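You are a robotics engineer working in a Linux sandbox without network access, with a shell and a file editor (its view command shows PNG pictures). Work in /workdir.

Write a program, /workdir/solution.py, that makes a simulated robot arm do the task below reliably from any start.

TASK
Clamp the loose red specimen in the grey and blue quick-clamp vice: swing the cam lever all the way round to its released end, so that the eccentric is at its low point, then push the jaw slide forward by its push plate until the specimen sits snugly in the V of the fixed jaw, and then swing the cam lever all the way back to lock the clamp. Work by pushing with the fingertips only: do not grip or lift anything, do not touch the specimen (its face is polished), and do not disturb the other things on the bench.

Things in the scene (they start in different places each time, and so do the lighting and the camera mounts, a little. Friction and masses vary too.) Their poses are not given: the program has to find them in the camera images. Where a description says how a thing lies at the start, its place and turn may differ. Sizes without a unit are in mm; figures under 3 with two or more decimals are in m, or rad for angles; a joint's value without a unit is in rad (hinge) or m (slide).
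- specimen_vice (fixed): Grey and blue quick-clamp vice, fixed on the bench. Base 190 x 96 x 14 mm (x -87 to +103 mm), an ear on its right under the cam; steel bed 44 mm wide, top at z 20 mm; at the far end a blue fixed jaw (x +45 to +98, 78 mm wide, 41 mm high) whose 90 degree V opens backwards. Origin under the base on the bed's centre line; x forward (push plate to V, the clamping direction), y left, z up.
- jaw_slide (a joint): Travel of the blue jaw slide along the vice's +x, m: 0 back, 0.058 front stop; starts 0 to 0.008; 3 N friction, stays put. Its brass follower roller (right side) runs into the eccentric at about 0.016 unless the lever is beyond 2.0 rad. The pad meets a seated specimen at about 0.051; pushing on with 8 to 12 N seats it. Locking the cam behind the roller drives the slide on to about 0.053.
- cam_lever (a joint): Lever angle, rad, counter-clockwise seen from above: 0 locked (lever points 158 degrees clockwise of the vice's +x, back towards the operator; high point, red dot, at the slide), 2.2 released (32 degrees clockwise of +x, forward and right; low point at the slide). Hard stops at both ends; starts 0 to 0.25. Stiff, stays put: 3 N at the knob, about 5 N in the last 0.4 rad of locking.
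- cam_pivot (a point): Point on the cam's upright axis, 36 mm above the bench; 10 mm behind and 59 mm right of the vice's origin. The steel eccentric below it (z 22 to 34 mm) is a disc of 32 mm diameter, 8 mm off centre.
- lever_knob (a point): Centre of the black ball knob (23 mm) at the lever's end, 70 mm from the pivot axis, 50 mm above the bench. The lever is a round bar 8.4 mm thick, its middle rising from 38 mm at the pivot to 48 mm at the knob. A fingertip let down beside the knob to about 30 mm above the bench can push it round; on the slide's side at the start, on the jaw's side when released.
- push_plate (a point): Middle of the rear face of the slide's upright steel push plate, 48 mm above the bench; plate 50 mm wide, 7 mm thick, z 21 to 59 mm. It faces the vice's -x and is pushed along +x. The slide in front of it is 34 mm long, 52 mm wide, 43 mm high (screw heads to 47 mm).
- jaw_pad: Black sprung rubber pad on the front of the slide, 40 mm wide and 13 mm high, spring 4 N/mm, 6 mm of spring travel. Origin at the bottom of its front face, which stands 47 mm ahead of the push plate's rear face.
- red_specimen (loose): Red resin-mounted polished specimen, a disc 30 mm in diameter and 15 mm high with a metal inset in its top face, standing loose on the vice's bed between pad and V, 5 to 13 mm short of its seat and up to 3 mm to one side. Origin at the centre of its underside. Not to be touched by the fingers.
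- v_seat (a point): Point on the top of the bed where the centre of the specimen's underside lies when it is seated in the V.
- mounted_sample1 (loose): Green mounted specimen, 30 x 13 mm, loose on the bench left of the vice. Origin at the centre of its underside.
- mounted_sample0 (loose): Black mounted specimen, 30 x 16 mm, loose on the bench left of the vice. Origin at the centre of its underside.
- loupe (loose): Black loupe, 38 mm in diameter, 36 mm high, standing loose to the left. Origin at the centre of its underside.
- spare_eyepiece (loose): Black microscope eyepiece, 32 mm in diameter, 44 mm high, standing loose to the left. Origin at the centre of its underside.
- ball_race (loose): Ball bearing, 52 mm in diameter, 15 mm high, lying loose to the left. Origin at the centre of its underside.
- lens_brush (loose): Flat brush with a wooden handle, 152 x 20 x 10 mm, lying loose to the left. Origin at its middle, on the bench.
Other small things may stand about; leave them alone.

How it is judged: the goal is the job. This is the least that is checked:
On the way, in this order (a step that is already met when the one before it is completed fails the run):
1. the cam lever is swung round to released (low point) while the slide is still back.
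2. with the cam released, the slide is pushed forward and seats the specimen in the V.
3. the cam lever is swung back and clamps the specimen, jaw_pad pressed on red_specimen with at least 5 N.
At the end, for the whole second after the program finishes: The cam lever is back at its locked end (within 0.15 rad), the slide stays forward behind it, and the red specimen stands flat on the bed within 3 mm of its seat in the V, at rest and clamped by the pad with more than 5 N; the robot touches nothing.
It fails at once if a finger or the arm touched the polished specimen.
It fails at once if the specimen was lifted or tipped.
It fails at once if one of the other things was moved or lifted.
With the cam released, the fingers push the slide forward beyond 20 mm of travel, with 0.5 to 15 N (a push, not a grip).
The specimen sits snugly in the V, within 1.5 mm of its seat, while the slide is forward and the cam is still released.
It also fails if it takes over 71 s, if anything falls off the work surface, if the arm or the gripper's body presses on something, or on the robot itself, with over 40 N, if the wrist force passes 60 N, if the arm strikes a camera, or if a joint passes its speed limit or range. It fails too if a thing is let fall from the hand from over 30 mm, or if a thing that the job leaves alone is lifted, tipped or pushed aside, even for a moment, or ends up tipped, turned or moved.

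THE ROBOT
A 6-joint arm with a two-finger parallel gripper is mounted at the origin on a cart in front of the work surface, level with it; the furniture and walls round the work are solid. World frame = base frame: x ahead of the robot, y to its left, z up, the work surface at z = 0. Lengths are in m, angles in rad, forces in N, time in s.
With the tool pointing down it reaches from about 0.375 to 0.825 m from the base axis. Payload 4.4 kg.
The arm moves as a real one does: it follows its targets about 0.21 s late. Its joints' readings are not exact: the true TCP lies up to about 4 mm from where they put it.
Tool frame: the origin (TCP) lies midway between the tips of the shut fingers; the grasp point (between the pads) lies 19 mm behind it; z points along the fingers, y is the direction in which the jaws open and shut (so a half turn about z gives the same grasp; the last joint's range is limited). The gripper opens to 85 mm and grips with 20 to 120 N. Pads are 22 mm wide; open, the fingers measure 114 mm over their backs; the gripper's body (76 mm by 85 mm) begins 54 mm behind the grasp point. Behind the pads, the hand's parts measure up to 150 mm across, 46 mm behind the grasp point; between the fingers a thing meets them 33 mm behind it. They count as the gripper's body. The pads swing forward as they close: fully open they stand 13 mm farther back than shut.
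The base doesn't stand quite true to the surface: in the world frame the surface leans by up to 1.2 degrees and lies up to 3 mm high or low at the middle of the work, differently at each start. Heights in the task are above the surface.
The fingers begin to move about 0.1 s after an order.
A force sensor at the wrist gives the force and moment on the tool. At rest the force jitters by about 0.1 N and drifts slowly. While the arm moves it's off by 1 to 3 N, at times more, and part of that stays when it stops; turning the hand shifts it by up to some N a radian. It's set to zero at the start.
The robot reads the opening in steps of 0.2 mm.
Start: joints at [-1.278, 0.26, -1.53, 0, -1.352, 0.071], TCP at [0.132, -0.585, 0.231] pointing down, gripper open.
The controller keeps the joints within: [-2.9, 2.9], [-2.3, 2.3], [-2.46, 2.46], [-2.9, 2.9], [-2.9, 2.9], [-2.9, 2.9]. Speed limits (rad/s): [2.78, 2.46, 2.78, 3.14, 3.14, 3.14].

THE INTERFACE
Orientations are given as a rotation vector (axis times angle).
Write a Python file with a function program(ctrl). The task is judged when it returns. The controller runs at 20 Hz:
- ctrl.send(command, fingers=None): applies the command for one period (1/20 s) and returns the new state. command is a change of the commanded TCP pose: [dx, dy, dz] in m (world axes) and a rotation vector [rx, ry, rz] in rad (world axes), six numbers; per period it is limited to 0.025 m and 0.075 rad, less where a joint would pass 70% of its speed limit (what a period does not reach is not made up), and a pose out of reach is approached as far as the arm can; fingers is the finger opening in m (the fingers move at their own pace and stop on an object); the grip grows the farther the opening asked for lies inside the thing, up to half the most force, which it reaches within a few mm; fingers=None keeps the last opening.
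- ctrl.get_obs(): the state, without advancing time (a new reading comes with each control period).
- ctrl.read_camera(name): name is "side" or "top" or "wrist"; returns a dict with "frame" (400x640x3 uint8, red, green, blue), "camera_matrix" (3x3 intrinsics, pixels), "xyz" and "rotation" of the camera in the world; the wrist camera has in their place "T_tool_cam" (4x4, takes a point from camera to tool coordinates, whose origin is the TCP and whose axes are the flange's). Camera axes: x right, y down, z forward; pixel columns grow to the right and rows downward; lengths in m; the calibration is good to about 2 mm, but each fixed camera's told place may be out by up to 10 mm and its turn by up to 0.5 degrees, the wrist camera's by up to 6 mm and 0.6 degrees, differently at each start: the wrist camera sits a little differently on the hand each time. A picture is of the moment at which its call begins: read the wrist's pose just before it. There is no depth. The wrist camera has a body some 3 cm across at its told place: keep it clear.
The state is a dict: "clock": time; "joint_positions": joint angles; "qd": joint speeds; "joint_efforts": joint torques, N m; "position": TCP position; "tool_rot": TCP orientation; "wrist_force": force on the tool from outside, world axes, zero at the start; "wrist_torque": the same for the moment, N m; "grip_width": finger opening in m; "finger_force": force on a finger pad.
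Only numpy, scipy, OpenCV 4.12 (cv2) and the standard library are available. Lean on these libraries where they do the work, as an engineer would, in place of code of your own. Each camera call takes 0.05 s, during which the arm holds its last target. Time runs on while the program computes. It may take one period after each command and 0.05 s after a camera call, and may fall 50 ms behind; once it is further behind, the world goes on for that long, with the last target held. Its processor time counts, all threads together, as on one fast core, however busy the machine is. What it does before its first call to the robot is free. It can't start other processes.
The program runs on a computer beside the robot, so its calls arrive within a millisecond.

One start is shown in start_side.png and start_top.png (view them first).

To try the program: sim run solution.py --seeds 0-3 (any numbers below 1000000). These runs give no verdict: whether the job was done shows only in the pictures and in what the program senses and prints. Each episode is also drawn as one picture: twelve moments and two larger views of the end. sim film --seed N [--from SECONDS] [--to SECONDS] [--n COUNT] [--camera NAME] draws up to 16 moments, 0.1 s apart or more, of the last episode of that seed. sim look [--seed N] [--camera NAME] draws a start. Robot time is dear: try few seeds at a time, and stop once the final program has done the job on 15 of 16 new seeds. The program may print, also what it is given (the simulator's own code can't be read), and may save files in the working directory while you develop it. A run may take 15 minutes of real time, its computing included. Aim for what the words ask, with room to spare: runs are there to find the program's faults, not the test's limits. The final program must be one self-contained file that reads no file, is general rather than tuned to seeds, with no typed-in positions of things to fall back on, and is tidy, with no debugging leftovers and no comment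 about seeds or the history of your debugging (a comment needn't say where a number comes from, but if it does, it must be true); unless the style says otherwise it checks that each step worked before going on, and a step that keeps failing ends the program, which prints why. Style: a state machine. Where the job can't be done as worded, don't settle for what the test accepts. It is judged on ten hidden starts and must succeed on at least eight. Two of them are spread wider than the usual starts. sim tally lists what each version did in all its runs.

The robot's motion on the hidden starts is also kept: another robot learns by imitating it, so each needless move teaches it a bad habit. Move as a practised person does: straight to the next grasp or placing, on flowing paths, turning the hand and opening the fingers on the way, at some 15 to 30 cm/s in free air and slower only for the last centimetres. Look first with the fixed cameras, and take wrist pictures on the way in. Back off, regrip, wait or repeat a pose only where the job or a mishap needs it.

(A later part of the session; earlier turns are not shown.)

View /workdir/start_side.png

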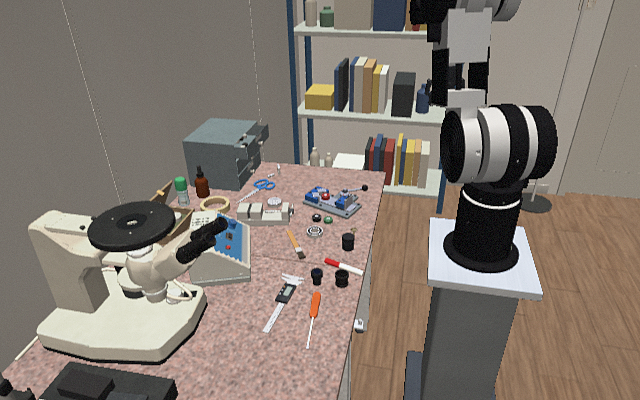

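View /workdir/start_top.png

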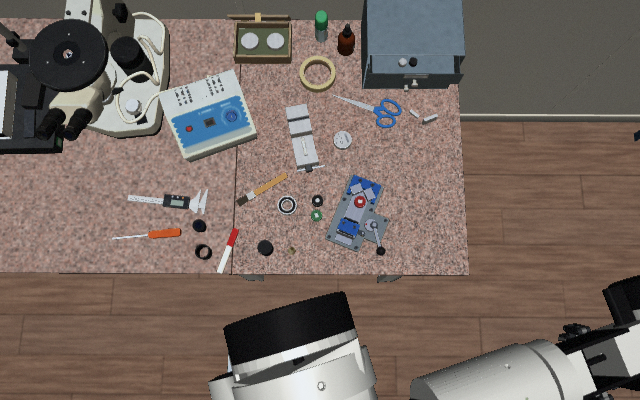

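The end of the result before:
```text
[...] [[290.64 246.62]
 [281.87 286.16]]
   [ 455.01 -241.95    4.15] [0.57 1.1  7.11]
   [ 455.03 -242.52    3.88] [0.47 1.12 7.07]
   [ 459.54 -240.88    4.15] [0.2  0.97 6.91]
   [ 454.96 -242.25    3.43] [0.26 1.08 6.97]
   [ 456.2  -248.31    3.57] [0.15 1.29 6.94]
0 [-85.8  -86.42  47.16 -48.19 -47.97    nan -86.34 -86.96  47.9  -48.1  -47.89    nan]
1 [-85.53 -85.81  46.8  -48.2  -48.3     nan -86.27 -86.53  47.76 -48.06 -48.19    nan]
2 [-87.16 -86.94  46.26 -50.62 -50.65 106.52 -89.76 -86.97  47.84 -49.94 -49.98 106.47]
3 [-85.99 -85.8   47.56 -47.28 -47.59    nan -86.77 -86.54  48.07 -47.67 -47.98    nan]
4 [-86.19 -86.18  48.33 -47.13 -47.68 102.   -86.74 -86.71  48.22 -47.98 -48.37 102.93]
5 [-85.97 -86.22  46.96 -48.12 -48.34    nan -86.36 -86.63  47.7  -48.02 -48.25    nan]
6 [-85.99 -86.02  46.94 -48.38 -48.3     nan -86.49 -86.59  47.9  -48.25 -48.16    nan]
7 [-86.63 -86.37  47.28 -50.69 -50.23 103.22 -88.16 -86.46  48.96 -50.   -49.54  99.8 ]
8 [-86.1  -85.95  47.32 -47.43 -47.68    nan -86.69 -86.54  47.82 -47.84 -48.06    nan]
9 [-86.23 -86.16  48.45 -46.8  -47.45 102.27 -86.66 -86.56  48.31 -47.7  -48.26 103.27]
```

```bash
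cd /workdir; cat > solution.py <<'E'
"""Clamp the red specimen in the quick-clamp vice, pushing with the shut fingertips.

The top camera finds the vice roughly. Wrist pictures taken on the move fix its pose from its
screw heads and read the lever, the slide and the specimen. Every stroke ends by feel.
The hand keeps one heading, the vice's. Units are m, rad, N and s.
"""
from dataclasses import dataclass
from enum import Enum, auto

import cv2
import numpy as np
from scipy.interpolate import BSpline
from scipy.ndimage import map_coordinates
from scipy.optimize import least_squares
from scipy.spatial.transform import Rotation

# The vice, in its own frame.
PIVOT = np.array([-0.010, -0.059])
LEVER_LENGTH = 0.070
LOCKED_HEADING = np.radians(-158.0)
LOCKED, RELEASED = 0.0, 2.2
KNOB_RADIUS, KNOB_Z = 0.0115, 0.050
SEAT = np.array([0.045, 0.0])
SPECIMEN_TOP = 0.035
SLIDE_SEATED = 0.051                                # travel at which the pad meets a seated specimen
PLATE_X = SEAT[0] - 0.015 - 0.047 - SLIDE_SEATED    # rear face of the push plate at no travel
SLIDE_SCREWS = np.array([[PLATE_X + 0.0285, y, 0.047] for y in (0.0155, -0.0155)])
BASE_SCREWS = np.array([[0.030, 0.038, 0.018], [0.030, -0.038, 0.018], [-0.078, 0.038, 0.018],
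                        [-0.078, -0.038, 0.018], [0.018, -0.083, 0.0185], [-0.038, -0.083, 0.0185]])
HUB = np.array([*PIVOT, 0.048])

# The shut fingers, in the tool frame.
FINGER_HALF = np.array([0.011, 0.014])              # half size of their cross-section
SEAM_TIP = np.array([0.011, 0.0, -0.002])           # where the dark seam between the pads ends
SEAM_ROOT = np.array([0.011, 0.0, -0.033])

# Motion.
DT = 0.05
ACCELERATION = 0.6
FREE_SPEED, HOP_SPEED, SWING_SPEED, SLIDE_SPEED = 0.28, 0.20, 0.12, 0.06
TOUCH_SPEED, LEVER_CREEP, SLIDE_CREEP = 0.03, 0.008, 0.006
LEVER_Z, PLATE_Z, HOP_Z, LOOK_Z = 0.033, 0.040, 0.085, 0.140
GAP = 0.008                                         # left between finger and part on the way down
STOP_FORCE, SEAT_FORCE, SLIDE_JAM_FORCE, JAM_FORCE = 9.0, 6.5, 12.0, 18.0
TRIES = 3
TIME_LIMIT = 60.0


# ---------------------------------------------------------------- geometry

def pose(rotvec, position):
    matrix = np.eye(4)
    matrix[:3, :3] = Rotation.from_rotvec(rotvec).as_matrix()
    matrix[:3, 3] = position
    return matrix


def transform(matrix, points):
    return np.asarray(points) @ matrix[:3, :3].T + matrix[:3, 3]


def radial(angle):
    """Unit vector along the lever, in the vice's frame."""
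    heading = LOCKED_HEADING + np.asarray(angle)
    return np.stack([np.cos(heading), np.sin(heading)], axis=-1)


def beside_knob(angle, sense, gap=0.0):
    """Fingertip place from which the knob at `angle` is pushed counter-clockwise (+1) or back (-1)."""
    push = sense * radial(np.asarray(angle) + np.pi / 2)
    reach = KNOB_RADIUS + gap + np.linalg.norm(push * FINGER_HALF, axis=-1, keepdims=True)
    xy = PIVOT + LEVER_LENGTH * radial(angle) - reach * push
    return np.concatenate([xy, np.full_like(reach, LEVER_Z)], axis=-1)


def behind_plate(travel):
    """Fingertip place that touches the push plate at the given slide travel."""
    return np.array([PLATE_X + travel - FINGER_HALF[0], 0.0, PLATE_Z])


def at_height(point, z):
    return np.array([point[0], point[1], z])


def curve(*corners):
    """Smooth path from the first corner to the last that rounds the ones between."""
    degree = min(2, len(corners) - 1)
    knots = np.r_[[0] * degree, np.linspace(0, 1, len(corners) - degree + 1), [1] * degree]
    return BSpline(knots, np.array(corners), degree)(np.linspace(0, 1, 240))


def schedule(path, speed, start_speed=0.0, end_speed=0.0):
    """One setpoint per period along a path, within the speed (one, or one per point) and acceleration."""
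    steps = np.diff(path, axis=0)
    lengths = np.linalg.norm(steps, axis=1) + 1e-9
    bend = np.linalg.norm(np.diff(steps / lengths[:, None], axis=0), axis=1) / lengths[1:]
    v = np.minimum(speed, np.r_[start_speed, np.sqrt(1.5 * ACCELERATION / (bend + 1e-6)), end_speed])
    for i, length in enumerate(lengths):
        v[i + 1] = min(v[i + 1], np.sqrt(v[i] ** 2 + 2 * ACCELERATION * length))
    for i, length in reversed(list(enumerate(lengths))):
        v[i] = min(v[i], np.sqrt(v[i + 1] ** 2 + 2 * ACCELERATION * length))
    times = np.r_[0, np.cumsum(2 * lengths / (v[:-1] + v[1:]))]
    ticks = np.linspace(0, times[-1], int(np.ceil(times[-1] / DT)) + 1)[1:]
    return np.stack([np.interp(ticks, times, column) for column in path.T], axis=1)


def stroke_speeds(distance, touch, creep_from, cruise, creep):
    """Speeds along a stroke: gentle until the part is met, then brisk, and a creep at the end."""
    return np.select([distance >= creep_from, distance <= touch], [creep, TOUCH_SPEED], cruise)


# ---------------------------------------------------------------- vision

def ring_template(radii_mm, shades):
    """Round pattern at half a millimetre per pixel."""
    half = int(2 * radii_mm[-1]) + 2
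    axis = np.arange(-half, half + 1) / 2
    return np.interp(np.hypot(*np.meshgrid(axis, axis)), radii_mm, shades).astype(np.float32)


PIXEL = 0.0005
SCREW_LOOK = ring_template([1.8, 2.8, 3.9, 4.9], [0, 0.55, 0.55, 1])
HUB_LOOK = ring_template([5, 6, 8.5, 9], [1, 0, 0, 0.5])
KNOB_LOOK = ring_template([11, 12.5, 14.5], [0, 1, 1])


@dataclass
class Picture:
    frame: np.ndarray
    intrinsics: np.ndarray
    camera: np.ndarray      # camera pose in the world

    def project(self, base, points):
        """Pixels of points given in the frame `base`."""
        rays = transform(np.linalg.solve(self.camera, base), points) @ self.intrinsics.T
        return rays[..., :2] / rays[..., 2:]

    def on_plane(self, pixels, z):
        """World points at height z that are seen at the pixels."""
        rays = np.c_[pixels, np.ones(len(pixels))] @ np.linalg.inv(self.intrinsics).T @ self.camera[:3, :3].T
        return self.camera[:3, 3] + rays * (z - self.camera[2, 3]) / rays[:, 2:]

    def plan_view(self, base, centre, half):
        """Square, true-to-scale view of the level plane through `centre`: columns along x, rows along y."""
        corners = np.array([[-1, -1], [1, -1], [1, 1], [-1, 1]]) * half
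        pixels = self.project(base, centre + np.c_[corners * PIXEL, np.zeros(4)])
        warp = cv2.getPerspectiveTransform(np.float32(pixels), np.float32(corners + half))
        return cv2.warpPerspective(self.frame, warp, (2 * half + 1,) * 2, borderMode=cv2.BORDER_REPLICATE)

    def likeness(self, base, centre, reach, template):
        """Map of how well the template fits within `reach` of `centre`."""
        view = self.plan_view(base, centre, round(reach / PIXEL) + len(template) // 2)
        shade = cv2.GaussianBlur(np.float32(view.max(axis=2)), (0, 0), 0.6)
        return cv2.matchTemplate(shade, template, cv2.TM_CCOEFF_NORMED)

    def find(self, base, centre, reach, template, least):
        """The template's place near `centre`, or None."""
        score = self.likeness(base, centre, reach, template)
        _, best, _, (col, row) = cv2.minMaxLoc(score)
        if best < least or min(col, row) == 0 or max(col, row) == len(score) - 1:
            return None
        peak = [col + vertex(score[row, col - 1:col + 2]), row + vertex(score[row - 1:row + 2, col])]
        return centre + np.r_[(np.array(peak) - len(score) // 2) * PIXEL, 0]


def vertex(three):
    """Offset from the middle sample of the peak of a parabola through three samples."""
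    return 0.5 * (three[0] - three[2]) / (three[0] - 2 * three[1] + three[2] - 1e-9)


def colour_masks(image):
    r, g, b = np.moveaxis(np.float32(image), -1, 0)
    red = (r > 2.0 * g) & (r > 2.0 * b) & (r > 40)
    blue = (b > 1.6 * r) & (b > 1.2 * g) & (b > 40)
    return np.uint8(red), np.uint8(blue)


def sample(score, offsets):
    """Values of a plan-view map at x, y offsets from its middle."""
    return map_coordinates(score, (offsets[:, ::-1] / PIXEL + len(score) // 2).T, order=1)


def find_vice_from_above(picture):
    """Rough vice pose: a red disc with the blue jaw just ahead of it and the blue slide behind it."""
    red, blue = colour_masks(picture.frame)
    _, _, stats, centres = cv2.connectedComponentsWithStats(red)
    discs = picture.on_plane(centres[1:][stats[1:, cv2.CC_STAT_AREA] >= 20], SPECIMEN_TOP)
    blues = picture.on_plane(np.argwhere(blue)[:, ::-1], 0.042)
    pixel_area = (picture.camera[2, 3] / picture.intrinsics[0, 0]) ** 2
    best, vice = 0.0005, None
    for disc in discs:
        near = (blues - disc)[np.linalg.norm(blues - disc, axis=1) < 0.11, :2] @ [1, 1j]
        turned = near * np.exp(-1j * np.radians(np.arange(0, 360, 4)))[:, None]
        jaw = (abs(turned.real - 0.038) < 0.034) & (abs(turned.imag) < 0.043)
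        slide = (abs(turned.real + 0.076) < 0.027) & (abs(turned.imag) < 0.031)
        stray = ~jaw & ~slide & (abs(near) < 0.08)
        area = (np.minimum(jaw.sum(1), slide.sum(1)) - stray.sum(1)) * pixel_area
        k = area.argmax()
        if area[k] > best:
            ahead = near[jaw[k]].mean() - near[slide[k]].mean()
            origin = (near[jaw[k]].mean() + near[slide[k]].mean()) / 2 - 0.018 * ahead / abs(ahead)
            best = area[k]
            vice = pose([0, 0, np.angle(ahead)], [disc[0] + origin.real, disc[1] + origin.imag, 0])
    return vice


def mount_error(frame, intrinsics, mount):
    """Shift of the wrist camera that puts the fingertips where the picture shows them, or None."""
    shade = cv2.GaussianBlur(np.float32(frame.max(axis=2)), (0, 0), 0.7)
    tip, root = Picture(frame, intrinsics, mount).project(np.eye(4), [SEAM_TIP, SEAM_ROOT])
    seam = np.log(np.minimum(np.roll(shade, 7, axis=1), np.roll(shade, -7, axis=1)) + 5) - np.log(shade + 5)
    seam = cv2.blur(seam, (3, 1))
    rows = np.arange(int(tip[1]) - 22, int(root[1]) + 22)
    slant = (root[0] - tip[0]) / (root[1] - tip[1]) + np.linspace(-0.12, 0.12, 7)
    shift = np.arange(-20, 20.1, 0.5)
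    cols = tip[0] + shift[:, None, None] + slant[:, None] * (rows - tip[1])
    along = map_coordinates(seam, [np.broadcast_to(rows, cols.shape), cols], order=1)
    length = int(root[1] - tip[1])
    total = np.lib.stride_tricks.sliding_window_view(along, length, axis=2).mean(axis=3)
    i, j, k = np.unravel_index(total.argmax(), total.shape)
    profile = map_coordinates(shade, [rows, cols[i, j]], order=1)
    bright = np.flatnonzero(profile[:k + length // 2] > 1.6 * np.median(profile[k:k + length]) + 6)
    if total.max() < 0.4 or len(bright) == 0:
        return None
    end = bright[-1] + np.argmax(-np.diff(profile[max(bright[-1] - 2, 0):bright[-1] + 2])) - 1.5
    ray = mount[:3, :3] @ np.linalg.solve(intrinsics, [np.interp(rows[0] + end, rows, cols[i, j]), rows[0] + end, 1])
    to_tip = SEAM_TIP - mount[:3, 3]
    error = to_tip - ray * (to_tip @ ray) / (ray @ ray)
    return error if np.linalg.norm(error) < 0.011 else None


def search_screws(picture, vice):
    """Shift and turn a rough vice pose until the pattern of base screws lines up."""
    reach, span = 80, 0.130
    centre = np.array([-0.024, -0.022, BASE_SCREWS[0, 2]])
    score = cv2.dilate(picture.likeness(vice, centre, span, SCREW_LOOK), np.ones((7, 7)))
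    score = np.maximum(score, 0) ** 3
    found = []
    for turn in np.radians(np.arange(-10, 11, 2)):
        screws = Rotation.from_rotvec([0, 0, turn]).apply(BASE_SCREWS) - centre
        corners = np.round(screws[:, :2] / PIXEL).astype(int) + len(score) // 2 - reach
        total = sum(score[row:row + 2 * reach + 1, col:col + 2 * reach + 1] for col, row in corners)
        _, best, _, place = cv2.minMaxLoc(cv2.blur(total, (5, 5)))
        found.append((best, turn, place))
    _, turn, place = max(found)
    return vice @ pose([0, 0, turn], np.r_[(np.array(place) - reach) * PIXEL, 0])


def fit_vice(picture, vice, reach, least_marks):
    """Vice pose fitted to the screw heads and cam hub found near where `vice` puts them, or None."""
    marks = [(screw, picture.find(vice, screw, reach, SCREW_LOOK, 0.7)) for screw in BASE_SCREWS]
    marks.append((HUB, picture.find(vice, HUB, reach, HUB_LOOK, 0.7)))
    marks = [(point, picture.project(vice, seen)) for point, seen in marks if seen is not None]
    while len(marks) >= least_marks:
        points, pixels = map(np.array, zip(*marks))

        def misfit(x):
            trial = vice @ pose(x[:3], x[3:])
            lean = trial[:2, 2]
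            return np.r_[(picture.project(trial, points) - pixels).ravel(), 30 * lean, 20 * x[3:]]

        fit = least_squares(misfit, np.zeros(6), method="lm")
        errors = np.linalg.norm(fit.fun[:2 * len(marks)].reshape(-1, 2), axis=1)
        if errors.max() < 1.0:
            return vice @ pose(fit.x[:3], fit.x[3:])
        del marks[errors.argmax()]
    return None


def read_lever(picture, vice):
    """Lever angle from the black knob, or None."""
    score = picture.likeness(vice, np.r_[PIVOT, KNOB_Z], LEVER_LENGTH + 0.002, KNOB_LOOK)
    angles = np.arange(LOCKED - 0.1, RELEASED + 0.1, 0.004)
    along = sample(score, LEVER_LENGTH * radial(angles))
    return angles[along.argmax()] if along.max() > 0.55 else None


def read_slide(picture, vice):
    """Slide travel from the two screw heads on the slide, or None."""
    travels = np.arange(-0.004, 0.062, 0.0001)
    centre = SLIDE_SCREWS.mean(axis=0) + [0.029, 0, 0]
    score = picture.likeness(vice, centre, 0.034, SCREW_LOOK)
    along = sum(sample(score, (screw - centre)[:2] + np.outer(travels, [1, 0])) for screw in SLIDE_SCREWS) / 2
    return travels[along.argmax()] if along.max() > 0.55 else None


def read_specimen(picture, vice):
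    """Offset of the specimen from its seat, from the metal inset in its red face, or None."""
    half = 70
    red, _ = colour_masks(picture.plan_view(vice, np.r_[SEAT, SPECIMEN_TOP], half))
    contours, tree = cv2.findContours(red, cv2.RETR_CCOMP, cv2.CHAIN_APPROX_NONE)
    holes = [cv2.moments(c) for i, c in enumerate(contours) if tree[0, i, 3] >= 0]
    inset = max(holes, key=lambda m: m["m00"], default=None)
    if inset is None or inset["m00"] * PIXEL ** 2 < 60e-6:
        return None
    return (np.array([inset["m10"], inset["m01"]]) / inset["m00"] - half) * PIXEL


# ---------------------------------------------------------------- the arm

class Arm:
    """Streams setpoints, with the fingers shut, and keeps the wrist force readings."""

    def __init__(self, ctrl):
        self.ctrl = ctrl
        self.obs = ctrl.get_obs()
        self.target = np.array(self.obs["position"])
        self.velocity = np.zeros(3)
        self.forces = [np.array(self.obs["wrist_force"])]
        self.zero = np.zeros(3)

    def step(self, target, turn=(0, 0, 0)):
        self.obs = self.ctrl.send(np.r_[target - self.target, turn], 0.0)
        self.velocity = (target - self.target) / DT
        self.target = target
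        self.forces.append(np.array(self.obs["wrist_force"]))

    def hold(self, periods):
        for _ in range(periods):
            self.step(self.target)

    def tare(self):
        self.zero = np.median(self.forces[-7:], axis=0)

    def load(self):
        """Force with which the fingers push, in world axes."""
        return self.zero - np.mean(self.forces[-2:], axis=0)

    def move(self, setpoints):
        """Follow setpoints in free air; False if the hand ran into something."""
        self.tare()
        for point in setpoints:
            self.step(point)
            if np.linalg.norm(self.load()) > JAM_FORCE:
                return False
        return True


# ---------------------------------------------------------------- the job

class State(Enum):
    LOCATE = auto()
    APPROACH = auto()
    SURVEY = auto()
    RELEASE = auto()
    CHECK_RELEASE = auto()
    SEAT = auto()
    LOCK = auto()
    CHECK_LOCK = auto()
    DONE = auto()


class Job:
    """Each state's method does its step and returns the next state."""

    def __init__(self, ctrl):
        self.ctrl = ctrl
        self.arm = Arm(ctrl)
        self.vice = None
        self.mount_shift = None
        self.lever = self.slide = self.specimen = None
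        self.contact = None     # direction of the push, in the vice's frame, while the fingers are on a part
        self.descent = []       # what is left of a hop that was broken off for a picture
        self.trouble = "out of time"

    def run(self):
        steps = {State.LOCATE: self.locate, State.APPROACH: self.approach, State.SURVEY: self.survey,
                 State.RELEASE: self.release, State.CHECK_RELEASE: self.check_release, State.SEAT: self.seat,
                 State.LOCK: self.lock, State.CHECK_LOCK: self.check_lock}
        visits = dict.fromkeys(steps, 0)
        state = State.LOCATE
        while state is not State.DONE:
            visits[state] += 1
            if visits[state] > TRIES or self.arm.obs["clock"] > TIME_LIMIT:
                print(f"Giving up at {state.name}: {self.trouble}.")
                if self.vice is not None:
                    self.withdraw()
                return
            state = steps[state]()
        print(f"Clamped: lever {self.lever:.2f} rad, slide {1e3 * self.slide:.1f} mm, "
              f"specimen {1e3 * np.linalg.norm(self.specimen):.1f} mm from its seat.")

    def retry(self, state, trouble):
        self.trouble = trouble
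        print(f"{trouble[0].upper()}{trouble[1:]}; on to {state.name}.")
        return state

    # States.

    def locate(self):
        shot = self.ctrl.read_camera("top")
        self.vice = find_vice_from_above(
            Picture(shot["frame"], shot["camera_matrix"], pose(shot["rotation"], shot["xyz"])))
        if self.vice is None:
            return self.retry(State.LOCATE, "the top camera does not show the vice")
        return State.APPROACH

    def approach(self):
        """Swing in over the knob, shutting the fingers and turning the hand to the vice on the way."""
        start, entry = self.here(), beside_knob(LOCKED + 0.1, +1, GAP)
        inward = (entry - start)[:2] / np.linalg.norm((entry - start)[:2])
        path = curve(start, at_height(entry[:2] - 0.03 * inward, LOOK_Z + 0.06), at_height(entry, LOOK_Z))
        setpoints = self.plan(path, FREE_SPEED, end_speed=0.15)
        heading = np.arctan2(self.vice[1, 0], self.vice[0, 0])
        wanted = Rotation.from_euler("xz", [np.pi, heading])
        turn = (wanted * Rotation.from_rotvec(self.arm.obs["tool_rot"]).inv()).as_rotvec()
        shares = np.sin(np.linspace(0, np.pi, len(setpoints)))
        for point, share in zip(setpoints, shares / shares.sum()):
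            self.arm.step(point, share * turn)
        return State.SURVEY

    def survey(self):
        if self.look(first=True) and None not in (self.lever, self.slide):
            return State.RELEASE
        self.arm.move(self.plan(curve(self.here(), self.here() + [0.015, 0.015, 0.01]), HOP_SPEED))
        self.arm.hold(4)
        return self.retry(State.SURVEY, "the wrist camera does not show the vice clearly")

    def release(self):
        if not self.arm.move(self.hop(beside_knob(self.lever, +1, GAP))):
            return self.recover(State.RELEASE, "the fingers struck something on the way to the knob")
        if not self.swing(RELEASED, +1):
            return self.recover(State.RELEASE, "the lever did not reach its released stop")
        return State.CHECK_RELEASE

    def check_release(self):
        """Set off for the push plate and look at the lever on the way."""
        setpoints = self.hop(behind_plate(self.slide - GAP), by=[-0.075, -0.075])
        middle = int(0.6 * len(setpoints))
        self.descent = setpoints[middle:]
        if not (self.arm.move(setpoints[:middle]) and self.look() and self.lever is not None):
            return self.recover(State.CHECK_RELEASE, "the lever could not be checked")
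        if self.lever < RELEASED - 0.08:
            self.descent = []
            return self.retry(State.RELEASE, "the lever is short of released")
        return State.SEAT

    def seat(self):
        setpoints = self.descent if len(self.descent) else self.hop(behind_plate(self.slide - GAP))
        self.descent = []
        if not self.arm.move(setpoints):
            return self.recover(State.SEAT, "the fingers struck something on the way to the push plate")
        if not self.push_slide():
            return self.recover(State.SEAT, "the slide did not come up against the seated specimen")
        self.look()
        if not (self.seated() or (self.inspect() and self.seated())):
            return self.recover(State.SEAT, "the specimen is not snug in the V")
        return State.LOCK

    def lock(self):
        if not self.arm.move(self.hop(beside_knob(self.lever, -1, GAP))):
            return self.recover(State.LOCK, "the fingers struck something on the way to the knob")
        if not self.swing(LOCKED, -1):
            return self.recover(State.LOCK, "the lever did not reach its locked stop")
        return State.CHECK_LOCK

    def check_lock(self):
        if not self.inspect():
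            return self.retry(State.CHECK_LOCK, "the clamp could not be checked")
        if self.lever > LOCKED + 0.08:
            return self.retry(State.LOCK, "the lever is short of locked")
        if not self.seated():
            return self.retry(State.RELEASE, "the lever is locked but the specimen is not clamped")
        return State.DONE

    def recover(self, state, trouble):
        """Get clear and look afresh before trying a step again."""
        self.descent = []
        self.inspect()
        return self.retry(state, trouble)

    # Looking.

    def look(self, first=False):
        """Take a wrist picture and update the vice's pose and its parts; False if the vice was not found."""
        obs = self.ctrl.get_obs()
        shot = self.ctrl.read_camera("wrist")
        mount = np.array(shot["T_tool_cam"])
        if self.mount_shift is None:
            self.mount_shift = mount_error(shot["frame"], shot["camera_matrix"], mount)
            if self.mount_shift is None:
                return False
        mount[:3, 3] += self.mount_shift
        picture = Picture(shot["frame"], shot["camera_matrix"], pose(obs["tool_rot"], obs["position"]) @ mount)
        if first:
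            vice = fit_vice(picture, search_screws(picture, self.vice), 0.006, 5)
        else:
            vice = fit_vice(picture, self.vice, 0.005, 3)
        if vice is None:
            return False
        self.vice = vice
        lever, slide = read_lever(picture, vice), read_slide(picture, vice)
        self.lever = self.lever if lever is None else lever
        self.slide = self.slide if slide is None else slide
        self.specimen = read_specimen(picture, vice)
        return True

    def inspect(self):
        self.withdraw()
        return self.look()

    def seated(self):
        return (self.specimen is not None and np.linalg.norm(self.specimen) < 0.0012
                and self.slide > SLIDE_SEATED - 0.0015)

    # Moving. Paths are laid out in the vice's frame.

    def here(self):
        return transform(np.linalg.inv(self.vice), self.arm.target)

    def plan(self, path, speed, start_speed=0.0, end_speed=0.0):
        return schedule(transform(self.vice, path), speed, start_speed, end_speed)

    def lift_off(self):
        """First corners of a path that leaves the part being pushed, or carries on the present motion."""
        here = self.here()
        if self.contact is None and here[2] > HOP_Z - 0.015:
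            return [here, here + 0.12 * self.vice[:3, :3].T @ self.arm.velocity + [0, 0, 1e-4]]
        clear = here + [0, 0, 1e-4] if self.contact is None else here - GAP * self.contact
        self.contact = None
        return [here, clear, at_height(clear, HOP_Z)]

    def hop(self, goal, by=None):
        """Setpoints up, over the vice and down to `goal`."""
        corners = self.lift_off()
        speed = np.linalg.norm(self.arm.velocity) if len(corners) == 2 else 0.0
        if by is not None:
            corners.append(at_height(by, HOP_Z))
        path = curve(*corners, at_height(goal, HOP_Z), at_height(goal, 0.060), goal)
        return self.plan(path, HOP_SPEED, start_speed=speed)

    def withdraw(self):
        """Rise to where the wrist camera sees the whole vice."""
        view = at_height(beside_knob(LOCKED, -1) + [-0.02, 0.01, 0], LOOK_Z)
        for point in self.plan(curve(*self.lift_off(), view), HOP_SPEED):
            self.arm.step(point)
        self.arm.hold(2)

    def stroke(self, path, speeds, creep, end_force, jam_force):
        """Push along a path until the creep at its end meets `end_force`; False on a jam or no resistance."""
        self.arm.tare()
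        for point in self.plan(path, speeds, end_speed=creep):
            self.arm.step(point)
            speed = np.linalg.norm(self.arm.velocity)
            direction = self.arm.velocity / speed
            self.contact = self.vice[:3, :3].T @ direction
            load = self.arm.load()
            if speed < 1.1 * creep and load @ direction > end_force:
                return True
            if np.linalg.norm(load) > jam_force:
                return False
        return False

    def swing(self, stop, sense):
        """Push the knob round until the lever is felt against the given stop."""
        angles = np.linspace(self.lever - sense * GAP / LEVER_LENGTH, stop + sense * 0.12, 400)
        path = beside_knob(angles, sense)
        path += np.outer(np.maximum(0, np.linspace(1, -9, len(path))), self.here() - path[0])
        speeds = stroke_speeds(sense * angles, sense * self.lever, sense * stop - 0.06, SWING_SPEED, LEVER_CREEP)
        return self.stroke(path, speeds, LEVER_CREEP, STOP_FORCE, JAM_FORCE)

    def push_slide(self):
        """Push the slide forward until the pad presses the specimen into the V."""
        path = curve(self.here(), behind_plate(SLIDE_SEATED + 0.007))
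        travel = path[:, 0] - behind_plate(0)[0]
        speeds = stroke_speeds(travel, self.slide, SLIDE_SEATED - 0.003, SLIDE_SPEED, SLIDE_CREEP)
        speeds[travel > SLIDE_SEATED - 0.014] = np.minimum(speeds, TOUCH_SPEED)[travel > SLIDE_SEATED - 0.014]
        felt = self.stroke(path, speeds, SLIDE_CREEP, SEAT_FORCE, SLIDE_JAM_FORCE)
        if felt:
            self.arm.hold(3)
        return felt


def program(ctrl):
    Job(ctrl).run()
E
cat > off.py <<'E'
import pickle,glob,time,numpy as np
from solution import *
np.set_printoptions(precision=2,suppress=True,linewidth=200)
for f in sorted(glob.glob('sv_*')):
    d=pickle.load(open(f,'rb'));s=d['top']
    t=time.time();v0=find_vice_from_above(Picture(s['frame'],s['camera_matrix'],pose(s['rotation'],s['xyz'])));print(v0[:3,3]*1e3,np.degrees(np.arctan2(v0[1,0],v0[0,0])),time.time()-t)
    for sh in d['shots'][1:]:
        o,w=sh[:2];t=time.time();m=w['T_tool_cam'].copy();e=mount_error(w['frame'],w['camera_matrix'],m);m[:3,3]+=e;t1=time.time()
        p=Picture(w['frame'],w['camera_matrix'],pose(o['tool_rot'],o['position'])@m)
        v=fit_vice(p,search_screws(p,v0),.006,4);t2=time.time()
        if v is None: print(e*1e3,None);continue
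        sp=read_specimen(p,v)
        print(e*1e3,v[:3,3]*1e3,Rotation.from_matrix(v[:3,:3]).as_euler('xyz',degrees=True),read_lever(p,v),read_slide(p,v),sp*1e3 if sp is not None else None,np.array([t1-t,t2-t1,time.time()-t2])*1e3)
E
OMP_NUM_THREADS=1 python3 off.py
```

```text
[ 510.63 -197.88    0.  ] -22.788854625266637 0.023998498916625977
[ 5.03 -2.64  2.21] [ 507.69 -194.06    3.57] [  1.1    0.13 -22.39] 0.1320000000000002 0.0064999999999999815 [-6.16  3.05] [ 27.75 113.84  22.09]
[ 5.47 -2.58  2.45] [ 507.64 -195.      3.67] [  1.55   0.63 -22.34] 0.1240000000000002 0.0064999999999999815 [-6.1   3.23] [24.66 62.38 21.98]
[ 5.47 -2.58  2.45] [ 506.76 -196.65    3.17] [  0.61  -0.32 -22.46] 0.1320000000000002 0.0064999999999999815 [-5.27  4.25] [25.97 60.57 22.  ]
[ 5.47 -2.58  2.45] [ 507.61 -195.05    2.04] [  0.94   0.31 -22.41] 0.1360000000000002 0.005999999999999983 [-5.93  2.35] [25.5  61.8  22.91]
[ 5.47 -2.83  2.44] None
[ 5.47 -2.58  2.45] [ 506.28 -193.25    2.26] [  0.73   0.39 -22.36] None 0.0064999999999999815 [-5.88  2.05] [26.68 60.82 22.24]
[ 451.01 -231.01    0.  ] 7.733262430187323 0.015439748764038086
[3.92 3.05 2.21] [ 459.55 -244.32    1.64] [0.37 0.74 7.14] 0.14800000000000021 0.006999999999999982 [-9.99  0.04] [27.53 59.39 19.62]
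[3.92 3.05 2.21] [ 459.48 -244.8     1.44] [0.33 0.91 7.01] 0.15200000000000022 0.0064999999999999815 [-9.88  0.21] [23.6  57.   17.49]
[3.92 3.05 2.21] [ 459.58 -245.37    2.24] [0.51 0.13 6.85] 0.14800000000000021 0.0064999999999999815 [-9.55  0.57] [18.96 44.45 15.72]
[3.92 3.05 2.21] [ 459.42 -244.6     1.07] [0.47 0.94 7.01] 0.15600000000000022 0.0064999999999999815 None [18.94 55.87 22.81]
[3.92 3.05 2.21] None
[3.92 3.05 2.21] [ 458.82 -243.99    1.01] [0.21 0.56 7.07] None 0.006999999999999982 [-9.72 -1.07] [26.25 57.91 21.71]
```

```bash
cd /workdir; python3 - <<'E'
s=open('solution.py').read()
def rep(a,b):
    global s
    assert s.count(a)==1,(s.count(a),a)
    s=s.replace(a,b)
rep("cv2.GaussianBlur(np.float32(view.max(axis=2)), (0, 0), 0.6)\n        return cv2.matchTemplate(shade, template","brightness(view)\n        return cv2.matchTemplate(shade, template")
rep("        shade = brightness(view)\n        return cv2.matchTemplate(shade,","        return cv2.matchTemplate(brightness(view),")
rep("def vertex(three):","""def brightness(image):
    r, g, b = cv2.split(image)
    return cv2.GaussianBlur(np.float32(cv2.max(cv2.max(r, g), b)), (0, 0), 0.6)


def vertex(three):""")
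a=s.index("def mount_error");b=s.index("def search_screws")
s=s[:a]+'''def mount_error(frame, intrinsics, mount):
    """Shift of the wrist camera that puts the fingertips where the picture shows them, or None."""
    tip, root = Picture(frame, intrinsics, mount).project(np.eye(4), [SEAM_TIP, SEAM_ROOT])
    length, margin = int(root[1] - tip[1]), 24
    shade = brightness(cv2.getRectSubPix(frame, (4 * margin + 1, 2 * (length + margin) + 1), tuple(tip)))[length:]
    seam = np.log((np.minimum(np.roll(shade, 7, axis=1), np.roll(shade, -7, axis=1)) + 5) / (shade + 5))

    # The seam is the slanting line that is darkest against the pads on both sides of it.
    rows = np.arange(len(shade))
    slants = (root[0] - tip[0]) / (root[1] - tip[1]) + np.linspace(-0.12, 0.12, 7)
    cols = np.arange(margin, 3 * margin, 0.5)[:, None, None] + slants[:, None] * (rows - margin)
    along = map_coordinates(cv2.blur(seam, (3, 1)), [np.broadcast_to(rows, cols.shape), cols], order=1)
    contrast = np.lib.stride_tricks.sliding_window_view(along, length, axis=2).mean(axis=3)
    i, j, top = np.unravel_index(contrast.argmax(), contrast.shape)

    # Its end is where the brighter background takes over.
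    profile = map_coordinates(shade, [rows, cols[i, j]], order=1)
    dark = np.median(profile[top:top + length])
    bright = np.flatnonzero(profile[:top + length // 2] > 1.5 * dark + 8)
    if contrast.max() < 0.4 or len(bright) == 0 or bright[-1] < 3:
        return None
    edge = np.arange(bright[-1] - 3, bright[-1] + 3)
    end = np.average(edge[:-1] + 0.5, weights=np.maximum(-np.diff(profile[edge]), 0) ** 2)
    pixel = tip + [np.interp(end, rows, cols[i, j]) - 2 * margin, end - margin]

    ray = mount[:3, :3] @ np.linalg.solve(intrinsics, [*pixel, 1])
    to_tip = SEAM_TIP - mount[:3, 3]
    error = to_tip - ray * (to_tip @ ray) / (ray @ ray)
    return error if np.linalg.norm(error) < 0.012 else None


'''+s[b:]
rep('''        lever, slide = read_lever(picture, vice), read_slide(picture, vice)
        self.lever = self.lever if lever is None else lever
        self.slide = self.slide if slide is None else slide
        self.specimen = read_specimen(picture, vice)
        return True

    def inspect(self):
        self.withdraw()
        return self.look()

    def seated(self):
        return (self.specimen is not None and np.linalg.norm(self.specimen) < 0.0012
                and self.slide > SLIDE_SEATED - 0.0015)
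''','''        for part in parts:
            reading = READERS[part](picture, vice)
            if reading is None:
                return False
            setattr(self, part, reading)
        return True

    def inspect(self):
        self.withdraw()
        return self.look(*READERS)

    def seated(self):
        return np.linalg.norm(self.specimen) < 0.0012 and self.slide > SLIDE_SEATED - 0.0015
''')
rep('''    def look(self, first=False):
        """Take a wrist picture and update the vice's pose and its parts; False if the vice was not found."""''','''    def look(self, *parts, first=False):
        """Update the vice's pose and the named parts from a wrist picture; False if any was not seen."""''')
rep("self.look(first=True) and None not in (self.lever, self.slide)",'self.look("lever", "slide", first=True)')
rep("self.look() and self.lever is not None",'self.look("lever")')
rep('''        self.look()
        if not (self.seated() or (self.inspect() and self.seated())):''','''        if not ((self.look("slide", "specimen") or self.inspect()) and self.seated()):''')
rep('''

# ---------------------------------------------------------------- the arm''','''

READERS = {"lever": read_lever, "slide": read_slide, "specimen": read_specimen}


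# ---------------------------------------------------------------- the arm''')
open('solution.py','w').write(s)
E
OMP_NUM_THREADS=1 python3 off.py; OMP_NUM_THREADS=1 python3 -m cProfile -s tottime off.py | sed -n 15,35p
cat > tail.py <<'E'


import pickle as _pk
def program(ctrl):
    L=dict(steps=[],shots=[],looks=[]); job=None
    class W:
        def get_obs(s): return ctrl.get_obs()
        def send(s,c,f=None):
            o=ctrl.send(c,f); L['steps'].append((job.arm.target+c[:3],o,job.vice,job.arm.zero,L.get('state'))); return o
        def read_camera(s,n):
            o=ctrl.get_obs(); d=ctrl.read_camera(n); L['shots'].append((n,o,d,job.vice)); return d
    job=Job(W())
    def wrap(n):
        f=getattr(job,n)
        def g(*a,**k):
            t=job.arm.obs['clock']; L['state']=n; r=f(*a,**k)
            if n=='look':
                v=job.vice; L['looks'].append(v)
                print('  look t=%.2f'%t,a,r,np.round(v[:3,3]*1e3,1),np.round(Rotation.from_matrix(v[:3,:3]).as_euler('xyz',degrees=True),2),'lev',job.lever and round(job.lever,3),'sl',job.slide and round(job.slide*1e3,1),'sp',None if job.specimen is None else np.round(job.specimen*1e3,2),'mount',None if job.mount_shift is None else np.round(job.mount_shift*1e3,1))
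            return r
        setattr(job,n,g)
    for n in ('look','approach','release','check_release','seat','lock','check_lock','swing','push_slide'): wrap(n)
    try: job.run()
    finally:
        name='log_%d.pkl'%(int(L['shots'][0][2]['frame'].sum())%100000); print(name); _pk.dump(L,open(name,'wb'))
E
cat > show.py <<'E'
import pickle,sys,numpy as np
from solution import *
np.set_printoptions(precision=1,suppress=True,linewidth=200,floatmode='fixed',sign=' ')
L=pickle.load(open(sys.argv[1],'rb'));V=np.linalg.inv(L['looks'][0]);t0,t1=map(float,sys.argv[2:4])
for c,o,v,z,st in L['steps']:
    if t0<=o['clock']<=t1:
        V=np.linalg.inv(v)
        print('%.2f'%o['clock'],st[:7].ljust(7),transform(V,c)*1e3,transform(V,o['position'])*1e3,V[:3,:3]@(z-o['wrist_force']),'%.1f'%np.linalg.norm((z-o['wrist_force'])[:2]),'%.1f'%(o['grip_width']*1e3))
E
cat solution.py tail.py > dev.py; sim run dev.py --seeds 0
```

```text
[ 510.63 -197.88    0.  ] -22.788854625266637 0.00893092155456543
[ 5.2  -2.62  2.3 ] [ 507.84 -194.14    3.48] [  1.1    0.16 -22.4 ] 0.1320000000000002 0.0064999999999999815 [-6.17  3.05] [ 5.54 38.79  8.2 ]
[ 5.27 -2.61  2.34] [ 507.45 -194.92    3.69] [  1.47   0.64 -22.33] 0.1240000000000002 0.0064999999999999815 [-6.06  3.24] [ 4.71 24.52  8.05]
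[ 5.24 -2.61  2.32] [ 506.8  -196.45    3.44] [  0.63  -0.38 -22.48] 0.1320000000000002 0.0064999999999999815 [-5.32  4.15] [ 4.66 24.44  8.24]
[ 5.23 -2.61  2.32] [ 507.4  -194.94    2.22] [  0.97   0.29 -22.39] 0.1320000000000002 0.005999999999999983 [-5.93  2.36] [ 4.46 24.95  8.14]
[ 5.28 -2.61  2.35] None
[ 5.26 -2.61  2.34] [ 506.18 -193.42    2.38] [  0.73   0.41 -22.38] None 0.0064999999999999815 [-5.89  2.01] [ 4.54 24.36  7.29]
[ 451.01 -231.01    0.  ] 7.733262430187323 0.007687807083129883
[3.8  3.02 2.15] [ 459.44 -244.3     1.78] [0.39 0.74 7.13] 0.14800000000000021 0.0064999999999999815 [-10.02   0.03] [ 4.51 24.26  7.5 ]
[4.01 3.07 2.26] [ 459.58 -244.81    1.41] [0.36 0.93 7.01] 0.14800000000000021 0.0064999999999999815 [-9.88  0.24] [ 4.36 28.12  8.86]
[3.99 3.07 2.25] [ 459.54 -245.51    1.72] [0.28 0.33 6.87] 0.14800000000000021 0.0064999999999999815 [-9.24  0.83] [ 4.36 24.93  7.91]
[3.97 3.06 2.24] [ 459.48 -244.6     1.05] [0.46 0.94 7.  ] 0.15600000000000022 0.0064999999999999815 None [ 4.43 24.9   8.24]
[3.88 3.04 2.19] None
[4.04 3.08 2.28] [ 458.84 -243.88    0.93] [0.21 0.58 7.06] None 0.006999999999999982 [-9.72 -1.06] [ 4.61 25.11  7.73]
         668279 function calls (650914 primitive calls) in 1.458 seconds

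   Ordered by: internal time

   ncalls  tottime  percall  cumtime  percall filename:lineno(function)
      116    0.237    0.002    0.237    0.002 {matchTemplate}
      528    0.067    0.000    0.067    0.000 {built-in method marshal.loads}
      126    0.059    0.000    0.059    0.000 {warpPerspective}
    98/95    0.054    0.001    0.058    0.001 {built-in method _imp.create_dynamic}
       54    0.045    0.001    0.045    0.001 {built-in method scipy.ndimage._nd_image.geometric_transform}
       12    0.045    0.004    0.304    0.025 solution.py:242(search_screws)
        2    0.034    0.017    0.034    0.017 {built-in method _pickle.load}
      128    0.025    0.000    0.025    0.000 {GaussianBlur}
    98/78    0.024    0.000    0.086    0.001 {built-in method _imp.exec_dynamic}
      618    0.021    0.000    0.021    0.000 {method 'reduce' of 'numpy.ufunc' objects}
       12    0.018    0.001    0.018    0.002 solution.py:175(colour_masks)
      142    0.016    0.000    0.024    0.000 {built-in method builtins.sum}
      568    0.016    0.000    0.022    0.000 _index_tricks_impl.py:344(__getitem__)
      128    0.014    0.000    0.014    0.000 {split}
      241    0.013    0.000    0.013    0.000 {built-in method builtins.eval}
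     1048    0.013    0.000    0.013    0.000 {built-in method _io.open_code}
seed 0: ran (15.7 s)
  peaks (forces smoothed over 0.04 s; joint_speed as a share of its limit): {'wrist_N': 26.63, 'joint_speed': 0.21}
  printed:
      look t=2.05 ('lever', 'slide') True [ 507.9 -194.5    4.2] [  0.69  -0.07 -22.39] lev 0.132 sl 6.5 sp None mount [ 5.2 -2.6  2.3]
      look t=6.25 ('lever',) True [ 507.6 -195.2    3.4] [  1.2    0.38 -22.37] lev 2.2 sl 6.5 sp None mount [ 5.2 -2.6  2.3]
      look t=9.10 ('slide', 'specimen') True [ 506.8 -195.4    2.7] [  0.53   1.21 -22.28] lev 2.2 sl 53.0 sp [-0.15 -0.28] mount [ 5.2 -2.6  2.3]
      look t=14.35 ('lever', 'slide', 'specimen') True [ 508.2 -195.     5.7] [  1.41  -1.07 -22.51] lev -0.004 sl 54.5 sp [0.32 0.2 ] mount [ 5.2 -2.6  2.3]
    Clamped: lever -0.00 rad, slide 54.5 mm, specimen 0.4 mm from its seat.
    log_55999.pkl
seed 0 drawn, picture: /workdir/pics/film_5_0.png
1 run
```

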